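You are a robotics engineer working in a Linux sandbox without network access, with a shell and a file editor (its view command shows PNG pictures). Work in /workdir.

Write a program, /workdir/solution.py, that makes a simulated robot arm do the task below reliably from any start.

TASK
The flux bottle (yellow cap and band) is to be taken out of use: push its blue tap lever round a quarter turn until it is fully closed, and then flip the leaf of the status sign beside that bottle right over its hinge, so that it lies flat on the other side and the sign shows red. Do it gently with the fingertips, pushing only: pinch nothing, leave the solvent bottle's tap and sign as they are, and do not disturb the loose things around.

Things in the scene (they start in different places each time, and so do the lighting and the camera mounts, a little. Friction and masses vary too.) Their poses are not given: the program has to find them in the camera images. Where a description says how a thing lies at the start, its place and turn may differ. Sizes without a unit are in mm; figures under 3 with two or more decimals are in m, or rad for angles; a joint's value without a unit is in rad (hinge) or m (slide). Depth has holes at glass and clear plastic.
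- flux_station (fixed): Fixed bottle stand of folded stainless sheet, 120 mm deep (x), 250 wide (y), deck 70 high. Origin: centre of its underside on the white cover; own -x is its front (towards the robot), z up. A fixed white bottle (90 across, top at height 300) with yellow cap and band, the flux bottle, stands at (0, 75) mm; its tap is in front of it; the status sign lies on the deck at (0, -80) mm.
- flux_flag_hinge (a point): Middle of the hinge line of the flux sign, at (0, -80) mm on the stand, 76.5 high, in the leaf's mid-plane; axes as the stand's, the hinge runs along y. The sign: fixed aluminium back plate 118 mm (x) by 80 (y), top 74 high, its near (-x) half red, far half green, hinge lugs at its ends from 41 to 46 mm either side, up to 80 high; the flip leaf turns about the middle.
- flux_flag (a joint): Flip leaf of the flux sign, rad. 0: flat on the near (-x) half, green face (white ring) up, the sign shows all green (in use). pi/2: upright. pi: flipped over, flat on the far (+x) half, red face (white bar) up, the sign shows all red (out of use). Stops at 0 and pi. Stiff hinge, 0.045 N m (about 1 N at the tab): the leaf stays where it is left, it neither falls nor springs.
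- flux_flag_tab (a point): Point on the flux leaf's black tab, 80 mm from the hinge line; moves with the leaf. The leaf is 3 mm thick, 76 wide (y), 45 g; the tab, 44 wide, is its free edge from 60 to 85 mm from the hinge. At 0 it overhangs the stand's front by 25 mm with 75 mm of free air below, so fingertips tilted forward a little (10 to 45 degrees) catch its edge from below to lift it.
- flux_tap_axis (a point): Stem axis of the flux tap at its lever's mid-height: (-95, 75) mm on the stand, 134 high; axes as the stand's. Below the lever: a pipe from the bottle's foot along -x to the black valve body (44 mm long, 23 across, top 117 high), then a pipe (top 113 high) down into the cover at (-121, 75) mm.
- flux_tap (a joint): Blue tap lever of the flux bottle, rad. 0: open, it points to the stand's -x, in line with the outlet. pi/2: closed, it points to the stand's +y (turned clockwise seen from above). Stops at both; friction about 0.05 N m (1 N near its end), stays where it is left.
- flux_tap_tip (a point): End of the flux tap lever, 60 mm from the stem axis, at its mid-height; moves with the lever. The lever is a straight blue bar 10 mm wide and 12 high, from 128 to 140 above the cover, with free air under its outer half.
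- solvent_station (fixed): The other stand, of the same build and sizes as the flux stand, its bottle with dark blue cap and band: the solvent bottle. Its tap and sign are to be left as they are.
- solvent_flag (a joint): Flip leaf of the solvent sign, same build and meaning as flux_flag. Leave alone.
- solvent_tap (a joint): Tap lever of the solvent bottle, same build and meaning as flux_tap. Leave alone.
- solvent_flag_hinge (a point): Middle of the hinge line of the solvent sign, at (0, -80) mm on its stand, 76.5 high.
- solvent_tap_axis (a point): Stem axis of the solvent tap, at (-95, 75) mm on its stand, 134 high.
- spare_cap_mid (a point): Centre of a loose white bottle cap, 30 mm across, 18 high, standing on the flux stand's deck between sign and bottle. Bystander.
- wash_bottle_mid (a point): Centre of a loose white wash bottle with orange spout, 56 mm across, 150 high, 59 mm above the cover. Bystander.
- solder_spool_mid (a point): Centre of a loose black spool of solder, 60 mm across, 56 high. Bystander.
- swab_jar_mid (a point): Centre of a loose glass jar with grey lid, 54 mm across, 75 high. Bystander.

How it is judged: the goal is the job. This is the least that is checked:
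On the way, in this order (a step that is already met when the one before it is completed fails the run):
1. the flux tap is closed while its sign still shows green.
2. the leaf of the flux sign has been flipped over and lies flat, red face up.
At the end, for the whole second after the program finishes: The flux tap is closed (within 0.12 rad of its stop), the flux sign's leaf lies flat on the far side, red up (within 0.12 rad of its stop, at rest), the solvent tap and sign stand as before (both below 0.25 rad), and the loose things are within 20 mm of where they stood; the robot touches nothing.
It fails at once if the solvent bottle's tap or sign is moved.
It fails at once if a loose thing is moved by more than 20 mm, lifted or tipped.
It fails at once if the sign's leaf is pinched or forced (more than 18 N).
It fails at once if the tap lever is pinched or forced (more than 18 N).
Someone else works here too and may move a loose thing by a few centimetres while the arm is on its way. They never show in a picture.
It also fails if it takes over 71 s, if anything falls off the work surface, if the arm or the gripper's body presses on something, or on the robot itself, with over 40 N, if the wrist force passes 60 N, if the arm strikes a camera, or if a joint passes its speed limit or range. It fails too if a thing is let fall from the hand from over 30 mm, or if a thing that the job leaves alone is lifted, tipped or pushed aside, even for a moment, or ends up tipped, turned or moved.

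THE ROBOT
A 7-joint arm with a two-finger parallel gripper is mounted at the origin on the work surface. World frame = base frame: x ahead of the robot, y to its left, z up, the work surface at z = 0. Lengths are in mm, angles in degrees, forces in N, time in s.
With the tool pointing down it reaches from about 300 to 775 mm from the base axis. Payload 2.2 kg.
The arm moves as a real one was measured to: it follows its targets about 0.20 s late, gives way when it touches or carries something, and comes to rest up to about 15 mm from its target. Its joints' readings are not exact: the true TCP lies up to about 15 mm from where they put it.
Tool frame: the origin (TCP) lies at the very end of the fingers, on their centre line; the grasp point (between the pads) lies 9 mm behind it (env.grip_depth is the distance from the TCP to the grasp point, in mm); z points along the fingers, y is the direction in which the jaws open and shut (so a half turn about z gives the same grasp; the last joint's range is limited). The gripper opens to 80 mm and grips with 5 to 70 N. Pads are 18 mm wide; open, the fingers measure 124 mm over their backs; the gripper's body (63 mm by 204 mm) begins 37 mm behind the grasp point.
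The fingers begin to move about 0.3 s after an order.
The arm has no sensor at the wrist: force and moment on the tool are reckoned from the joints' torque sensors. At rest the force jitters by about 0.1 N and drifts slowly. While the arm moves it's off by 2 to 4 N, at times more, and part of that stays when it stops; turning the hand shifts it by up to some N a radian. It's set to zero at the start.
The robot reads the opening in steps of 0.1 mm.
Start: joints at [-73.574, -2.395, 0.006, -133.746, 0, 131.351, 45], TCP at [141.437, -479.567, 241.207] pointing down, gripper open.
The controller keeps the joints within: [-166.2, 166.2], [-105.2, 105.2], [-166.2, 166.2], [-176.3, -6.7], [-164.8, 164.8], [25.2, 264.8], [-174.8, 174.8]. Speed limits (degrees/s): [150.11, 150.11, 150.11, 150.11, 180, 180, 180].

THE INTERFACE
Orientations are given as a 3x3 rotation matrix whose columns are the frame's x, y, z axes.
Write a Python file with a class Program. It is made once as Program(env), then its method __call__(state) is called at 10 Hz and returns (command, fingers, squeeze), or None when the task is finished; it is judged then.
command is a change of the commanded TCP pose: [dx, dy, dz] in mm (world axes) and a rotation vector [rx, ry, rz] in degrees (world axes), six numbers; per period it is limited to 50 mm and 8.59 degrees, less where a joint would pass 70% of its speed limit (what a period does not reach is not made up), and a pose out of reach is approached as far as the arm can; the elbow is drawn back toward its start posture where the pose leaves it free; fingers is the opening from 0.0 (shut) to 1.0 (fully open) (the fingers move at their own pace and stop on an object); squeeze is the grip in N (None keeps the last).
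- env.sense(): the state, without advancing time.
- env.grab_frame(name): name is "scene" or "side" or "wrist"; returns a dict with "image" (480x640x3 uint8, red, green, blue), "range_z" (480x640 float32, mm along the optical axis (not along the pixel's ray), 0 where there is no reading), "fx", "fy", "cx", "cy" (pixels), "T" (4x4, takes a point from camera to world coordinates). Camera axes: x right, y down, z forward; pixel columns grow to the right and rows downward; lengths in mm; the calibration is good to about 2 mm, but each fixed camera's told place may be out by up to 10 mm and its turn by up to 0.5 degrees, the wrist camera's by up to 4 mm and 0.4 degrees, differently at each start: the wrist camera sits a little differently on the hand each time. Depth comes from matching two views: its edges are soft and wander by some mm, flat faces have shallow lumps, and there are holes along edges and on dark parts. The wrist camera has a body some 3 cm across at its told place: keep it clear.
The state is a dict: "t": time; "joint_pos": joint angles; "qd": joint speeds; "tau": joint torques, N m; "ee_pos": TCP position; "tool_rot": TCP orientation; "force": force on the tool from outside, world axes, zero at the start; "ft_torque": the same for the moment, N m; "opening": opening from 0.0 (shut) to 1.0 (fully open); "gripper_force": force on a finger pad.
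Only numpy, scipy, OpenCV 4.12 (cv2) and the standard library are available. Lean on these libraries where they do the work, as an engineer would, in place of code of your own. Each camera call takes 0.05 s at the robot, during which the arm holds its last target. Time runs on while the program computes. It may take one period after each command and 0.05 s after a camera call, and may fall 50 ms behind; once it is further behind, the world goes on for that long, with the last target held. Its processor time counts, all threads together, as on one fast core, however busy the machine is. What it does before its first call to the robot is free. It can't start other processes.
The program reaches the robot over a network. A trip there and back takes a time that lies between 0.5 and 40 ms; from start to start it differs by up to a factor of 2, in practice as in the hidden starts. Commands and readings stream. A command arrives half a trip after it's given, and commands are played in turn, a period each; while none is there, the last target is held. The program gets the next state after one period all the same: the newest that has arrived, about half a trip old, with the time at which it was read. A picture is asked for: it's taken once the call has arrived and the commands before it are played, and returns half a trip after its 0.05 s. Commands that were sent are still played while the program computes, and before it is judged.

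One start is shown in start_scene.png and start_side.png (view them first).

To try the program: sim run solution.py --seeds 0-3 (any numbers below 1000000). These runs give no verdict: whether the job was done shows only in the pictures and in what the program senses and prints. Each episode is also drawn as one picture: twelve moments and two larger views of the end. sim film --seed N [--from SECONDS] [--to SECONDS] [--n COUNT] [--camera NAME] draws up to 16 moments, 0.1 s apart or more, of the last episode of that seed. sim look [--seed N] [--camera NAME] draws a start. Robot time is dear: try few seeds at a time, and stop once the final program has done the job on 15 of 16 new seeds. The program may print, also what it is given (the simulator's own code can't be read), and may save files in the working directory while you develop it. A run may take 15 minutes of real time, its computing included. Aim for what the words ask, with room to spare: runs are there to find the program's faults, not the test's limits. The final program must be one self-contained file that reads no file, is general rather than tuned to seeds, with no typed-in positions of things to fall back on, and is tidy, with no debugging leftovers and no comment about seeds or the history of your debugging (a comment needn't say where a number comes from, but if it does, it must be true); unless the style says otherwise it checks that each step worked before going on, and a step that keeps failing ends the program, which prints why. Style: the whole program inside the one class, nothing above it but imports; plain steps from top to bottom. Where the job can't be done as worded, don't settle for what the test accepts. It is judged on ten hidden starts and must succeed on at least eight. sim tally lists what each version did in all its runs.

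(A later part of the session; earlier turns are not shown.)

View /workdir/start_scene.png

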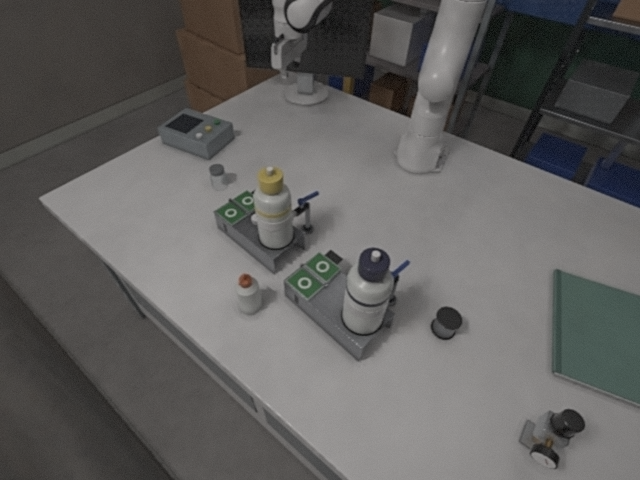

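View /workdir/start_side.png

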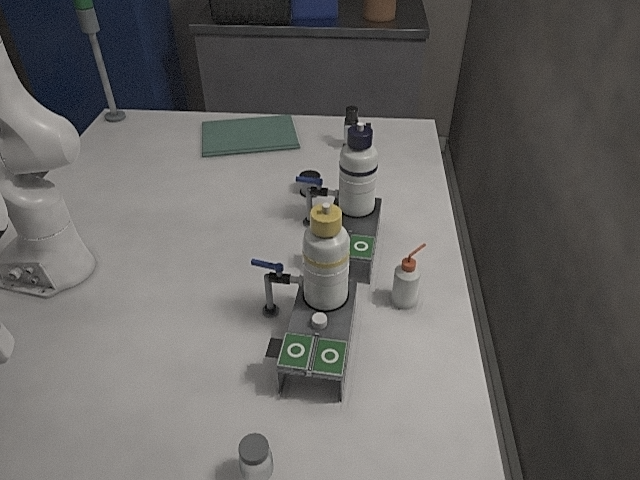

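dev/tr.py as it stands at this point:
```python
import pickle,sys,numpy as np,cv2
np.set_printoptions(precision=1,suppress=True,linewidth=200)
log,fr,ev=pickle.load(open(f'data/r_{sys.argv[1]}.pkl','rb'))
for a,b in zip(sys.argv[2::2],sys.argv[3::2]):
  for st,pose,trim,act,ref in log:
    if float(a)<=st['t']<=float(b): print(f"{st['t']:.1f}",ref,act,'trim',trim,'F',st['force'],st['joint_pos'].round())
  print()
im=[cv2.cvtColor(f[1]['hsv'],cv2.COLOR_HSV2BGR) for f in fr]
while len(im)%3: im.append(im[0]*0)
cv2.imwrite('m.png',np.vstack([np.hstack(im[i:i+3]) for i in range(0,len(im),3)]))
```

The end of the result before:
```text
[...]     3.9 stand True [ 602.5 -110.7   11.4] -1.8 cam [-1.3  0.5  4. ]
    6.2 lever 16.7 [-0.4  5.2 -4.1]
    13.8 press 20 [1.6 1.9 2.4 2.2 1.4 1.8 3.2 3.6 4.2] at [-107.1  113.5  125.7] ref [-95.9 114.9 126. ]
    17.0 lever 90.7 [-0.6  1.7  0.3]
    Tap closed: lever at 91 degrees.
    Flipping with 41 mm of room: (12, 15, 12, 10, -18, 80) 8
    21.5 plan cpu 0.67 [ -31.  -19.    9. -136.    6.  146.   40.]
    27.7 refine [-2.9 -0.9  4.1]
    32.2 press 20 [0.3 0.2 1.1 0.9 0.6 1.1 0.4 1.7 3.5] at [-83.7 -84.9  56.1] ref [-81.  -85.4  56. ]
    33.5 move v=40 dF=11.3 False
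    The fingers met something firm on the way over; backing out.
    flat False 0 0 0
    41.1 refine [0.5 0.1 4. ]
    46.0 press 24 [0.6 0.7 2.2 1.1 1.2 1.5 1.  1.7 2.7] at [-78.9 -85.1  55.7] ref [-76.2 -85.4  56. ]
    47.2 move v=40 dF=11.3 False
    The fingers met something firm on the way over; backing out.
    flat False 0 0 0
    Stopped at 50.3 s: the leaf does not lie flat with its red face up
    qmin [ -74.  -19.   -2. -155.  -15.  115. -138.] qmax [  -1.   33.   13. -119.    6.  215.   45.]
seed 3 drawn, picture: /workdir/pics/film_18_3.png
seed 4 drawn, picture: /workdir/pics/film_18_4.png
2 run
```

```bash
cd /workdir; python3 dev/tr.py 557_245 37.3 46.5 | cut -c1-100; python3 dev/tr.py 602_-38 29.5 34.5 45.3 48| cut -c1-100; sim film --seed 4 --from 31.8 --to 34.3 --n 6 --camera wrist; sim film --seed 3 --from 38 --to 46 --n 9 --camera wrist
```

View /workdir/pics/part_4_4.png

View /workdir/pics/part_5_3.png

```text
37.4 [-87.2 -80.   56. ] [-90.4 -79.6  56.7] trim [ 6.3  2.2 -2.7] F [-0.3 -0.4 -0.2] [  12.   29.  
37.5 [-86. -80.  56.] [-89.3 -79.7  56.4] trim [ 6.3  2.1 -2.8] F [-0.  -0.7 -0.4] [  12.   29.   -0
37.6 [-84.8 -80.   56. ] [-89.1 -79.8  55.9] trim [ 6.3  2.1 -2.8] F [-0.3 -0.1 -0.5] [  12.   29.  
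37.7 [-83.6 -80.   56. ] [-88.7 -79.9  55.5] trim [ 6.3  2.1 -2.7] F [-0.8 -0.9 -1. ] [  12.   29.  
37.8 [-82.4 -80.   56. ] [-88.4 -79.9  55.2] trim [ 6.3  2.1 -2.6] F [-2.  -0.8 -1.1] [  12.   29.  
37.9 [-81.2 -80.   56. ] [-88.2 -79.9  54.9] trim [ 6.3  2.  -2.4] F [-2.8 -0.6 -1. ] [  12.   29.  
38.0 [-80. -80.  56.] [-88.1 -79.9  54.6] trim [ 6.3  2.  -2.2] F [-4.2 -0.3 -1. ] [  12.   29.   -0
38.1 [-79.9 -80.   56.8] [-88.1 -79.9  54.2] trim [ 6.3  2.  -2.2] F [-4.8 -0.6 -0.6] [  12.   29.  
38.2 [-79.7 -80.   58.4] [-88.  -79.9  53.8] trim [ 6.3  2.  -2.2] F [-5.4 -1.5 -0.9] [  12.   29.  
38.3 [-79.4 -80.   60.8] [-88.1 -79.9  53.5] trim [ 6.3  2.  -2.2] F [-5.5 -2.4 -0.8] [  12.   29.  
38.4 [-79.  -80.   63.9] [-88.1 -79.9  53.3] trim [ 6.3  2.  -2.2] F [-5.3 -2.1 -0.9] [  12.   29.  
38.5 [-78.4 -80.   67.9] [-88.1 -79.9  53.1] trim [ 6.3  2.  -2.2] F [-5.7 -2.5 -0.9] [  12.   29.  
38.6 [-77.8 -80.   71.8] [-88.  -79.9  52.9] trim [ 6.3  2.  -2.2] F [-6.  -2.5 -1. ] [  12.   29.  
38.7 [-77.  -80.   75.7] [-88.  -79.9  53. ] trim [ 6.3  2.  -2.2] F [-6.7 -2.5 -1. ] [  12.   29.  
38.8 [-76.  -80.   79.6] [-87.8 -79.9  53.2] trim [ 6.3  2.  -2.2] F [-9.5 -2.7 -2. ] [  12.   29.  
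38.9 [-74.8 -80.   83.4] [-87.8 -79.9  54.1] trim [ 6.3  2.1 -2.2] F [-10.6  -2.9  -2.1] [  12.   29
39.0 [-73.4 -80.   87.1] [-87.6 -79.9  56.3] trim [ 6.3  2.1 -2.2] F [-10.8  -1.3  -1.4] [  12.   28
39.1 [-71.9 -80.   90.8] [-87.3 -79.9  59.6] trim [ 6.3  2.1 -2.2] F [-11.1  -1.4   0. ] [  12.   27
39.2 [-70.2 -80.   94.4] [-86.7 -79.9  63.7] trim [ 6.3  2.2 -2.2] F [-11.2  -2.9   1.1] [  12.   26
39.3 [-68.4 -80.   98. ] [-85.9 -79.9  68.2] trim [ 6.3  2.2 -2.2] F [-11.3  -1.4   0.6] [  12.   25
39.4 [-66.4 -80.  101.4] [-84.1 -79.9  73.2] trim [ 6.3  2.2 -2.2] F [-6.3  1.2 -0.8] [  12.   24.  
39.5 [-64.3 -80.  104.8] [-79.5 -79.7  79.7] trim [ 6.3  2.2 -2.2] F [-4.1  0.5 -2.4] [  12.   23.  
39.6 [-62. -80. 108.] [-74.9 -79.7  85.9] trim [ 6.3  2.1 -2.2] F [-7.6 -1.7  3.3] [  12.   22.   -0
39.7 [-59.6 -80.  111.2] [-72.  -79.7  91. ] trim [ 6.3  2.1 -2.2] F [-5.5 -1.7  1.6] [  12.   21.  
39.8 [-57.  -80.  114.2] [-69.  -79.8  95.4] trim [ 6.3  2.1 -2.2] F [-5.9 -2.7  1.8] [  12.   21.  
39.9 [-54.2 -80.  117. ] [-65.4 -79.8  99. ] trim [ 6.3  2.  -2.2] F [-4.8 -1.8 -0.2] [  12.   20.  
40.0 [-51.2 -80.  119.6] [-61.3 -79.6 102.1] trim [ 6.3  2.  -2.2] F [-3.5 -3.2 -0.5] [  12.   19.  
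40.1 [-48.1 -80.  122. ] [-57.8 -79.5 104.9] trim [ 6.3  1.9 -2.2] F [-1.6 -1.2 -2.1] [  12.   19.  
40.2 [-44.9 -80.  124.4] [-54.6 -79.4 107.4] trim [ 6.3  1.8 -2.2] F [-3.  -2.1 -2.4] [  12.   18.  
40.3 [-41.5 -80.  126.4] [-51.4 -79.2 109.8] trim [ 6.3  1.7 -2.2] F [-2.9 -1.7 -1.6] [  12.   17.  
40.4 [-38. -80. 128.] [-48.1 -78.9 112.1] trim [ 6.3  1.5 -2.2] F [-2.2 -2.8 -2.8] [  12.   17.   -0
40.5 [-34.3 -80.  129.4] [-44.7 -78.8 114.4] trim [ 6.3  1.3 -2.2] F [-1.2 -3.1 -2.3] [  12.   16.  
40.6 [-30.5 -80.  130.4] [-41.2 -79.  116.6] trim [ 6.3  1.2 -2.2] F [-1.  -1.6 -2.1] [  12.   16.  
40.7 [-26.5 -80.  131. ] [-37.6 -79.4 118.6] trim [ 6.3  1.1 -2.2] F [-3.1 -0.8 -1.4] [  12.   15.  
40.8 [-22.6 -80.  131.7] [-33.9 -80.  120.4] trim [ 6.3  1.1 -2.2] F [-4.4  0.  -1.1] [  12.   15.  
40.9 [-18.7 -80.  132. ] [-30.4 -80.5 121.4] trim [ 6.3  1.2 -2.2] F [-3.3 -0.1 -0.9] [  12.   15.  
41.0 [-14.7 -80.  132.1] [-26.7 -80.7 122.3] trim [ 6.3  1.3 -2.2] F [-1.7 -1.8 -1.4] [  13.   14.  
41.1 [-10.8 -80.  131.8] [-22.8 -80.8 123.2] trim [ 6.3  1.4 -2.2] F [-2.2 -0.6 -1. ] [  14.   14.  
41.2 [ -6.9 -80.  131.2] [-18.8 -80.9 124. ] trim [ 6.3  1.5 -2.2] F [-1.5 -1.6 -2.8] [  16.   14.  
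41.3 [ -3.  -80.  130.3] [-15.2 -81.  124.8] trim [ 6.3  1.7 -2.2] F [-1.2 -0.9 -3.1] [  17.   14.  
41.4 [  0.9 -80.  129.5] [-12.2 -81.1 125.3] trim [ 6.3  1.8 -2.2] F [ 0.8 -0.7 -3.6] [  18.   14.  
41.5 [  4.8 -80.  128.5] [ -9.4 -81.1 126. ] trim [ 6.3  2.  -2.2] F [-1.3 -1.  -3.2] [  19.   14.  
41.6 [  8.5 -80.  127.3] [ -6.5 -81.  126.8] trim [ 6.3  2.2 -2.2] F [-0.5  0.2 -3.2] [  20.   14.  
41.7 [ 12.1 -80.  125.7] [ -3.3 -81.  127.1] trim [ 6.3  2.3 -2.2] F [-3.1 -1.  -1.8] [  21.   14.  
41.8 [ 15.6 -80.  123.9] [  0.2 -80.9 126.8] trim [ 6.2  2.4 -2.2] F [-2.6 -1.7 -1.9] [  22.   15.  
41.9 [ 18.9 -80.  121.7] [  4.  -81.1 126. ] trim [ 6.2  2.6 -2.2] F [-2.3 -2.2 -0.5] [  22.   15.  
42.0 [ 22.1 -80.  119.3] [  7.8 -81.1 125. ] trim [ 6.2  2.8 -2.2] F [-2.4 -2.4 -0. ] [  22.   16.  
42.1 [ 25.3 -80.  116.9] [ 11.5 -81.  123.6] trim [ 6.2  2.9 -2.2] F [-0.8 -3.8 -2.8] [  22.   16.  
42.2 [ 28.4 -80.  114.5] [ 15.1 -80.4 122. ] trim [ 6.2  3.  -2.2] F [-2.4 -3.  -1.9] [  22.   17.  
42.3 [ 31.3 -80.  111.8] [ 18.3 -79.7 119.9] trim [ 6.2  3.  -2.2] F [-1.8 -1.8 -2.6] [  22.   18.  
42.4 [ 34.1 -80.  109. ] [ 21.5 -79.  117.6] trim [ 6.2  2.8 -2.2] F [-0.   0.3 -2.1] [  22.   18.  
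42.5 [ 36.7 -80.  106. ] [ 24.6 -78.3 115.2] trim [ 6.2  2.5 -2.2] F [-1.1  0.3 -2.9] [  22.   19.  
42.6 [ 39.1 -80.  102.8] [ 27.6 -78.2 112.6] trim [ 6.3  2.3 -2.2] F [ 0.5  0.5 -1.4] [  22.   20.  
42.7 [ 41.  -80.  100.1] [ 30.5 -78.6 110. ] trim [ 6.3  2.1 -2.2] F [-2.3  1.3 -1.4] [  22.   21.  
42.8 [ 42.5 -80.   98.1] [ 33.2 -78.6 107.1] trim [ 6.3  1.9 -2.2] F [-1.2  0.1 -1.6] [  21.   21.  
42.9 [ 43.4 -80.   96.8] [ 35.8 -78.8 104.1] trim [ 6.3  1.7 -2.2] F [-1.4 -2.2 -2.9] [  21.   22.  
43.0 [ 44.  -80.   96.1] [ 38.  -78.9 101.1] trim [ 6.3  1.5 -2.2] F [-1.2 -2.1 -2. ] [  21.   23.  
43.1 [ 44. -80.  96.] [ 39.8 -79.1  98.3] trim [ 6.3  1.4 -2.2] F [-1.3 -0.5 -2.7] [  20.   23.  -10
43.2 [ 44.  -80.   94.8] [ 41.4 -79.4  96.3] trim [ 6.3  1.3 -2.2] F [-1.3  0.  -0.8] [  20.   24.  
43.3 [ 44.  -80.   93.6] [ 42.6 -79.8  95. ] trim [ 6.3  1.3 -2.2] F [-1.5 -0.1  0.5] [  20.   24.  
43.4 [ 44.  -80.   92.4] [ 43.5 -80.   94.3] trim [ 6.3  1.3 -2.2] F [-1.8 -0.8 -0.1] [  19.   24.  
43.5 [ 44.  -80.   91.2] [ 43.8 -80.1  93.6] trim [ 6.3  1.3 -2.2] F [-1.4 -0.6 -0.3] [  19.   25.  
43.6 [ 44. -80.  90.] [ 44.  -80.1  92.9] trim [ 6.3  1.3 -2.2] F [-1.5 -0.5 -0. ] [  19.   25.   -9
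43.7 [ 44.  -80.   88.8] [ 44.2 -80.1  92.2] trim [ 6.3  1.3 -2.2] F [-1.9 -1.2 -0.8] [  19.   25.  
43.8 [ 44.  -80.   87.6] [ 44.3 -80.2  91.2] trim [ 6.3  1.3 -2.2] F [-2.3 -0.6 -1. ] [  19.   25.  
43.9 [ 44.  -80.   86.4] [ 44.2 -80.3  90.1] trim [ 6.3  1.4 -2.2] F [-2.  -0.3 -1.2] [  18.   25.  
44.0 [ 44.  -80.   85.2] [ 44.  -80.4  88.9] trim [ 6.3  1.4 -2.2] F [-1.7 -0.1 -0.7] [  18.   25.  
44.1 [ 44. -80.  84.] [ 43.9 -80.4  87.7] trim [ 6.3  1.5 -2.2] F [-1.9 -0.4 -0.5] [  18.   25.   -8
44.2 [ 44.  -80.   82.8] [ 43.7 -80.5  86.6] trim [ 6.3  1.6 -2.2] F [-1.4 -0.2 -1.1] [  18.   25.  
44.3 [ 44.  -80.   81.6] [ 43.6 -80.5  85.4] trim [ 6.3  1.7 -2.2] F [-1.   0.3 -1. ] [  18.   26.  
44.4 [ 44.  -80.   80.4] [ 43.5 -80.5  84.3] trim [ 6.3  1.7 -2.2] F [-0.9 -0.4 -0.5] [  18.   26.  
44.5 [ 44.  -80.   79.2] [ 43.4 -80.4  83.2] trim [ 6.3  1.8 -2.2] F [-1.5 -0.7 -1.2] [  18.   26.  
44.6 [ 44. -80.  78.] [ 43.4 -80.4  82.2] trim [ 6.3  1.9 -2.2] F [-1.9  0.1 -1.6] [  17.   26.   -7
44.7 [ 44.  -80.   76.8] [ 43.4 -80.4  81.2] trim [ 6.3  1.9 -2.2] F [-1.3 -0.  -1.5] [  17.   26.  
44.8 [ 44.  -80.   75.6] [ 43.5 -80.4  80.4] trim [ 6.3  2.  -2.2] F [-0.3  0.4 -1.5] [  17.   26.  
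44.9 [ 44.  -80.   74.4] [ 43.6 -80.4  79.6] trim [ 6.3  2.1 -2.2] F [-1.4 -0.2 -1.4] [  17.   26.  
45.0 [ 44.  -80.   73.2] [ 43.7 -80.4  78.8] trim [ 6.3  2.1 -2.2] F [-1.5 -0.  -1.2] [  17.   27.  
45.1 [ 44. -80.  72.] [ 43.8 -80.4  77.7] trim [ 6.3  2.2 -2.2] F [-2.  -0.3 -1.4] [  17.   27.   -7
45.2 [ 44.  -80.   70.8] [ 44.  -80.4  76.8] trim [ 6.3  2.2 -2.2] F [-2.9 -1.1  1.4] [  17.   27.  
45.3 [ 44.  -80.   69.6] [ 44.  -80.4  76.8] trim [ 6.3  2.3 -2.2] F [-3.1 -1.2  1.4] [  17.   27.  
45.4 [ 44.  -80.   68.4] [ 44.  -80.4  76.7] trim [ 6.3  2.4 -2.2] F [-3.2 -1.1  1.9] [  17.   27.  
45.5 [ 44.  -80.   67.2] [ 44.  -80.4  76.7] trim [ 6.2  2.4 -2.2] F [-3.4 -1.1  2.2] [  17.   27.  
45.6 [ 44. -80.  66.] [ 44.  -80.4  76.7] trim [ 6.2  2.5 -2.2] F [-3.7 -1.2  2.6] [  17.   27.   -6
45.7 [ 44.  -80.   64.8] [ 44.  -80.4  76.7] trim [ 6.2  2.6 -2.2] F [-3.9 -1.1  3. ] [  16.   27.  
45.8 [ 43.7 -80.   66.8] [ 44.  -80.4  76.6] trim [ 6.2  2.6 -2.2] F [-4.5 -1.2  3.9] [  16.   27.  
45.9 [ 43.2 -80.   70.7] [ 44.  -80.4  76.6] trim [ 6.2  2.6 -2.2] F [-4.8 -1.2  4.9] [  16.   27.  
46.0 [ 42.4 -80.   76.7] [ 44.  -80.4  76.5] trim [ 6.2  2.6 -2.2] F [-4.9 -1.3  5.1] [  16.   27.  
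46.1 [ 41.4 -80.   84.6] [ 44.  -80.4  76.5] trim [ 6.2  2.6 -2.2] F [-5.1 -1.4  5.3] [  16.   27.  
46.2 [ 39.8 -80.   94.5] [ 44.1 -80.4  76.7] trim [ 6.2  2.6 -2.2] F [-5.2 -1.4  2.8] [  16.   27.  
46.3 [ 37.5 -80.  104.1] [ 44.2 -80.3  77. ] trim [ 6.2  2.6 -2.2] F [-3.1 -1.2 -1.3] [  16.   27.  
46.4 [ 34.7 -80.  113.5] [ 44.6 -80.   78. ] trim [ 6.2  2.6 -2.2] F [-1.1 -0.2 -3.7] [  16.   27.  
46.5 [ 31.1 -80.  122.7] [ 46.1 -79.1  82.1] trim [ 6.2  2.6 -2.2] F [ 0.  -1.  -3.6] [  16.   26.  

29.5 [-105.1  -85.3   56.7] [-106.3  -85.1   67.5] trim [ 8.  -1.5  0.9] F [ 0.9 -0.9 -1.5] [ -38.  
29.6 [-105.   -85.4   56. ] [-105.6  -85.6   63.1] trim [ 7.9 -1.3  1. ] F [ 1.   0.1 -1.1] [ -39.  
29.7 [-105.   -85.4   56. ] [-105.   -86.    59.5] trim [ 7.9 -1.3  1. ] F [ 1.5 -0.3 -1.8] [ -40.  
29.8 [-105.   -85.4   56. ] [-104.3  -86.2   57.2] trim [ 7.9 -1.3  1. ] F [ 1.8  0.3 -1.9] [ -40.  
29.9 [-105.   -85.4   56. ] [-103.7  -86.3   56.1] trim [ 7.9 -1.3  1. ] F [ 2.3 -0.8 -1. ] [ -40.  
30.0 [-105.   -85.4   56. ] [-103.1  -86.2   55.8] trim [ 7.7 -1.2  1.1] F [ 2.5 -0.6 -1.2] [ -40.  
30.1 [-105.   -85.4   56. ] [-102.7  -85.9   56. ] trim [ 7.3 -1.1  1.1] F [ 2.3 -0.1 -0.8] [ -41.  
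30.2 [-103.8  -85.4   56. ] [-102.5  -85.7   56.3] trim [ 7.3 -1.1  1.1] F [ 2.4  0.3 -1. ] [ -41.  
30.3 [-102.6  -85.4   56. ] [-102.3  -85.6   56.5] trim [ 7.3 -1.1  1. ] F [ 2.9  0.6 -1.4] [ -41.  
30.4 [-101.4  -85.4   56. ] [-102.2  -85.6   56.7] trim [ 7.3 -1.   0.9] F [ 2.7  0.8 -2. ] [ -41.  
30.5 [-100.2  -85.4   56. ] [-101.8  -85.2   57. ] trim [ 7.3 -1.1  0.7] F [ 2.5  1.5 -1.8] [ -41.  
30.6 [-99.  -85.4  56. ] [-100.8  -84.9   57.3] trim [ 7.3 -1.1  0.5] F [ 2.2  2.4 -1.3] [ -41.   31
30.7 [-97.8 -85.4  56. ] [-99.6 -84.7  57.6] trim [ 7.3 -1.2  0.3] F [ 2.9  2.8 -1.9] [ -41.   31.  
30.8 [-96.6 -85.4  56. ] [-98.4 -84.5  57.7] trim [ 7.3 -1.4  0. ] F [ 2.7  2.4 -1.2] [ -41.   31.  
30.9 [-95.4 -85.4  56. ] [-97.1 -84.4  57.7] trim [ 7.3 -1.5 -0.2] F [ 2.4  2.2 -2.3] [ -41.   31.  
31.0 [-94.2 -85.4  56. ] [-95.9 -84.5  57.6] trim [ 7.3 -1.6 -0.5] F [ 1.3  1.1 -2.1] [ -41.   31.  
31.1 [-93.  -85.4  56. ] [-94.7 -84.5  57.5] trim [ 7.3 -1.8 -0.7] F [ 2.3  1.3 -2.3] [ -41.   32.  
31.2 [-91.8 -85.4  56. ] [-93.5 -84.5  57.5] trim [ 7.3 -1.9 -0.9] F [ 2.1  1.3 -2. ] [ -42.   32.  
31.3 [-90.6 -85.4  56. ] [-92.2 -84.6  57.4] trim [ 7.3 -2.  -1.1] F [ 2.1  0.6 -1.6] [ -42.   32.  
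31.4 [-89.4 -85.4  56. ] [-91.  -84.7  57.3] trim [ 7.3 -2.1 -1.3] F [ 2.2 -0.  -1.3] [ -42.   32.  
31.5 [-88.2 -85.4  56. ] [-89.7 -84.7  57.3] trim [ 7.3 -2.2 -1.5] F [ 1.3 -0.6 -0.8] [ -42.   32.  
31.6 [-87.  -85.4  56. ] [-88.4 -84.8  57.2] trim [ 7.3 -2.3 -1.7] F [ 1.4 -0.8 -0.4] [ -42.   32.  
31.7 [-85.8 -85.4  56. ] [-87.2 -84.8  57.2] trim [ 7.3 -2.4 -1.9] F [ 1.7 -1.  -0.8] [ -42.   32.  
31.8 [-84.6 -85.4  56. ] [-86.  -84.8  57.2] trim [ 7.3 -2.5 -2.1] F [ 1.3 -0.4 -1.1] [ -42.   33.  
31.9 [-83.4 -85.4  56. ] [-84.8 -84.8  57. ] trim [ 7.3 -2.6 -2.2] F [ 1.9 -1.5 -0.4] [ -42.   33.  
32.0 [-82.2 -85.4  56. ] [-84.  -84.8  56.6] trim [ 7.3 -2.7 -2.3] F [ 0.7 -0.9  0.1] [ -42.   33.  
32.1 [-81.  -85.4  56. ] [-83.7 -84.9  56.1] trim [ 7.3 -2.8 -2.3] F [-1.2 -1.7  0.1] [ -42.   33.  
32.2 [-80.9 -85.4  56.8] [-83.3 -84.9  55.7] trim [ 7.3 -2.8 -2.3] F [-1.4 -1.3 -0. ] [ -42.   33.  
32.3 [-80.7 -85.4  58.4] [-82.9 -84.9  55.3] trim [ 7.3 -2.9 -2.3] F [-2.2 -0.7 -0.9] [ -42.   33.  
32.4 [-80.4 -85.4  60.8] [-82.7 -85.   55. ] trim [ 7.3 -3.  -2.3] F [-2.2  0.1 -1.6] [ -42.   33.  
32.5 [-80.  -85.4  63.9] [-82.7 -85.   55. ] trim [ 7.3 -3.  -2.3] F [-2.8  0.  -1.7] [ -42.   33.  
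32.6 [-79.4 -85.4  67.9] [-82.6 -85.   55. ] trim [ 7.3 -3.1 -2.3] F [-3.   0.2 -1.7] [ -42.   33.  
32.7 [-78.8 -85.4  71.8] [-82.6 -85.   55.1] trim [ 7.3 -3.2 -2.3] F [-3.8  0.5 -1.4] [ -42.   33.  
32.8 [-78.  -85.4  75.7] [-82.5 -85.   55.2] trim [ 7.3 -3.2 -2.3] F [-4.4  0.7 -2. ] [ -43.   33.  
32.9 [-77.  -85.4  79.6] [-82.4 -85.1  55.8] trim [ 7.3 -3.3 -2.3] F [-6.3  1.1 -1.4] [ -43.   33.  
33.0 [-75.8 -85.4  83.4] [-82.2 -85.2  57. ] trim [ 7.3 -3.3 -2.3] F [-8.   2.  -1.6] [ -43.   33.  
33.1 [-78.  -85.4  75.7] [-82.  -85.2  59.1] trim [ 7.3 -3.3 -2.3] F [-8.9  1.8 -0.8] [ -43.   32.  
33.2 [-79.4 -85.4  67.9] [-81.6 -85.3  62.3] trim [ 7.3 -3.3 -2.3] F [-8.3  2.9  0.3] [ -43.   32.  
33.3 [-80.4 -85.4  60.8] [-81.3 -85.4  65.2] trim [ 7.3 -3.3 -2.3] F [-5.8  2.3  0.6] [ -44.   31.  
33.4 [-80.9 -85.4  56.8] [-81.4 -85.3  65.2] trim [ 7.3 -3.3 -2.3] F [-2.3  1.6 -0.4] [ -44.   31.  
33.5 [-82.3 -85.4  56.7] [-81.5 -85.1  64.2] trim [ 7.3 -3.3 -2.3] F [1.8 1.  0.1] [ -44.   31.   13
33.6 [-85.1 -85.4  56.7] [-80.8 -85.3  61.9] trim [ 7.3 -3.3 -2.3] F [ 3.1 -0.1 -0.7] [ -44.   32.  
33.7 [-89.3 -85.4  56.5] [-80.2 -85.2  59. ] trim [ 7.3 -3.3 -2.3] F [ 2.9 -1.7  0.1] [ -44.   32.  
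33.8 [-94.2 -85.4  57.1] [-80.5 -84.8  56.8] trim [ 7.3 -3.3 -2.3] F [ 3.3 -0.   1.1] [ -44.   33.  
33.9 [-99.3 -85.2  59.1] [-80.9 -84.9  55.8] trim [ 7.3 -3.3 -2.3] F [ 3.1 -0.4  0.6] [ -44.   33.  
34.0 [-103.2  -85.    62.6] [-81.8 -86.   55.4] trim [ 7.3 -3.3 -2.3] F [4.2 0.3 1.2] [ -44.   33.  
34.1 [-105.8  -84.7   67.4] [-84.2 -86.6  55. ] trim [ 7.3 -3.3 -2.3] F [3.8 0.2 0.3] [ -44.   33.  
34.2 [-107.1  -84.3   73.7] [-87.6 -86.8  54.3] trim [ 7.3 -3.3 -2.3] F [2.9 0.1 0.3] [ -44.   33.  
34.3 [-108.   -83.8   80.7] [-91.  -87.   54.4] trim [ 7.3 -3.3 -2.3] F [ 3.   0.3 -0.3] [ -44.   33
34.4 [-108.8  -83.4   87.6] [-93.7 -87.7  56.7] trim [ 7.3 -3.3 -2.3] F [ 2.5  1.7 -0.8] [ -44.   32

45.4 [-82.2 -85.4  56. ] [-83.5 -84.9  56.8] trim [ 7.2 -3.1 -2.6] F [ 1.8 -0.5 -0.2] [ -42.   32.  
45.5 [-81.  -85.4  56. ] [-82.3 -84.9  56.7] trim [ 7.2 -3.1 -2.7] F [ 1.7 -0.3  0.7] [ -42.   32.  
45.6 [-79.8 -85.4  56. ] [-81.1 -85.   56.5] trim [ 7.2 -3.2 -2.8] F [ 1.4 -0.3  0.4] [ -42.   32.  
45.7 [-78.6 -85.4  56. ] [-79.9 -85.1  56.4] trim [ 7.2 -3.3 -2.9] F [1.8 0.6 0.9] [ -42.   32.   11
45.8 [-77.4 -85.4  56. ] [-79.2 -85.1  56.1] trim [ 7.2 -3.3 -2.9] F [1.1 0.6 1. ] [ -42.   33.   11
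45.9 [-76.2 -85.4  56. ] [-78.9 -85.1  55.7] trim [ 7.2 -3.3 -2.8] F [0.1 0.1 1.4] [ -42.   33.   11
46.0 [-76.1 -85.4  56.8] [-78.7 -85.1  55.4] trim [ 7.2 -3.4 -2.8] F [-1.   0.4  1.4] [ -42.   33.  
46.1 [-75.9 -85.4  58.4] [-78.4 -85.2  55.1] trim [ 7.2 -3.4 -2.8] F [-1.9  0.1  0.9] [ -42.   33.  
46.2 [-75.6 -85.4  60.8] [-78.3 -85.2  55. ] trim [ 7.2 -3.5 -2.8] F [-2.6  0.3  0.3] [ -42.   33.  
46.3 [-75.2 -85.4  63.9] [-78.3 -85.2  55. ] trim [ 7.2 -3.5 -2.8] F [-3.   0.5  0.4] [ -42.   33.  
46.4 [-74.6 -85.4  67.9] [-78.3 -85.2  55. ] trim [ 7.2 -3.5 -2.8] F [-3.5  0.4  0.6] [ -42.   33.  
46.5 [-74.  -85.4  71.8] [-78.2 -85.2  55.1] trim [ 7.2 -3.5 -2.8] F [-4.1  0.2  0.2] [ -42.   33.  
46.6 [-73.2 -85.4  75.7] [-78.1 -85.2  55.2] trim [ 7.2 -3.6 -2.8] F [-4.6  0.2 -0.6] [ -43.   33.  
46.7 [-72.2 -85.4  79.6] [-77.9 -85.3  56.1] trim [ 7.2 -3.6 -2.8] F [-6.2  1.7  0. ] [ -43.   33.  
46.8 [-74.  -85.4  71.8] [-77.4 -85.4  57.8] trim [ 7.2 -3.6 -2.8] F [-7.5  4.   0.8] [ -43.   32.  
46.9 [-75.2 -85.4  63.9] [-76.7 -85.5  60.8] trim [ 7.2 -3.6 -2.8] F [-6.6  3.3  2.1] [ -43.   32.  
47.0 [-75.9 -85.4  58.4] [-76.1 -85.5  63.6] trim [ 7.2 -3.6 -2.8] F [-5.5  2.1  2.1] [ -44.   31.  
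47.1 [-76.2 -85.4  56. ] [-76.2 -85.4  63.5] trim [ 7.2 -3.6 -2.8] F [-1.6 -0.1  1.2] [ -44.   31.  
47.2 [-77.6 -85.4  56. ] [-76.4 -85.2  62.2] trim [ 7.2 -3.6 -2.8] F [ 2.2 -1.4  0.7] [ -44.   31.  
47.3 [-80.4 -85.4  56. ] [-75.9 -85.4  59.7] trim [ 7.2 -3.6 -2.8] F [ 1.8 -2.  -0.7] [ -44.   32.  
47.4 [-84.6 -85.4  56. ] [-75.7 -85.5  56.9] trim [ 7.2 -3.6 -2.8] F [ 1.2 -1.3  0. ] [ -44.   32.  
47.5 [-90.2 -85.4  56. ] [-76.  -85.2  55.1] trim [ 7.2 -3.6 -2.8] F [ 1.6 -1.5  0.6] [ -44.   33.  
47.6 [-96.1 -85.3  57.2] [-76.1 -85.3  54.5] trim [ 7.2 -3.6 -2.8] F [ 0.9 -1.3  1. ] [ -44.   33.  
47.7 [-100.8  -85.2   59.8] [-76.9 -86.   54.4] trim [ 7.2 -3.6 -2.8] F [ 1.6 -1.3  0.5] [ -44.   33
47.8 [-104.2  -84.9   63.8] [-79.8 -86.5  53.8] trim [ 7.2 -3.6 -2.8] F [ 2.6 -1.6  0.5] [ -44.   33
47.9 [-106.4  -84.5   69.2] [-84.1 -86.6  52.7] trim [ 7.2 -3.6 -2.8] F [3.1 0.7 0.4] [ -44.   33.  
48.0 [-107.4  -84.1   76. ] [-88.3 -86.8  51.9] trim [ 7.2 -3.6 -2.8] F [ 4.3  1.7 -0.3] [ -44.   33

picture: /workdir/pics/part_4_4.png
picture: /workdir/pics/part_5_3.png
```

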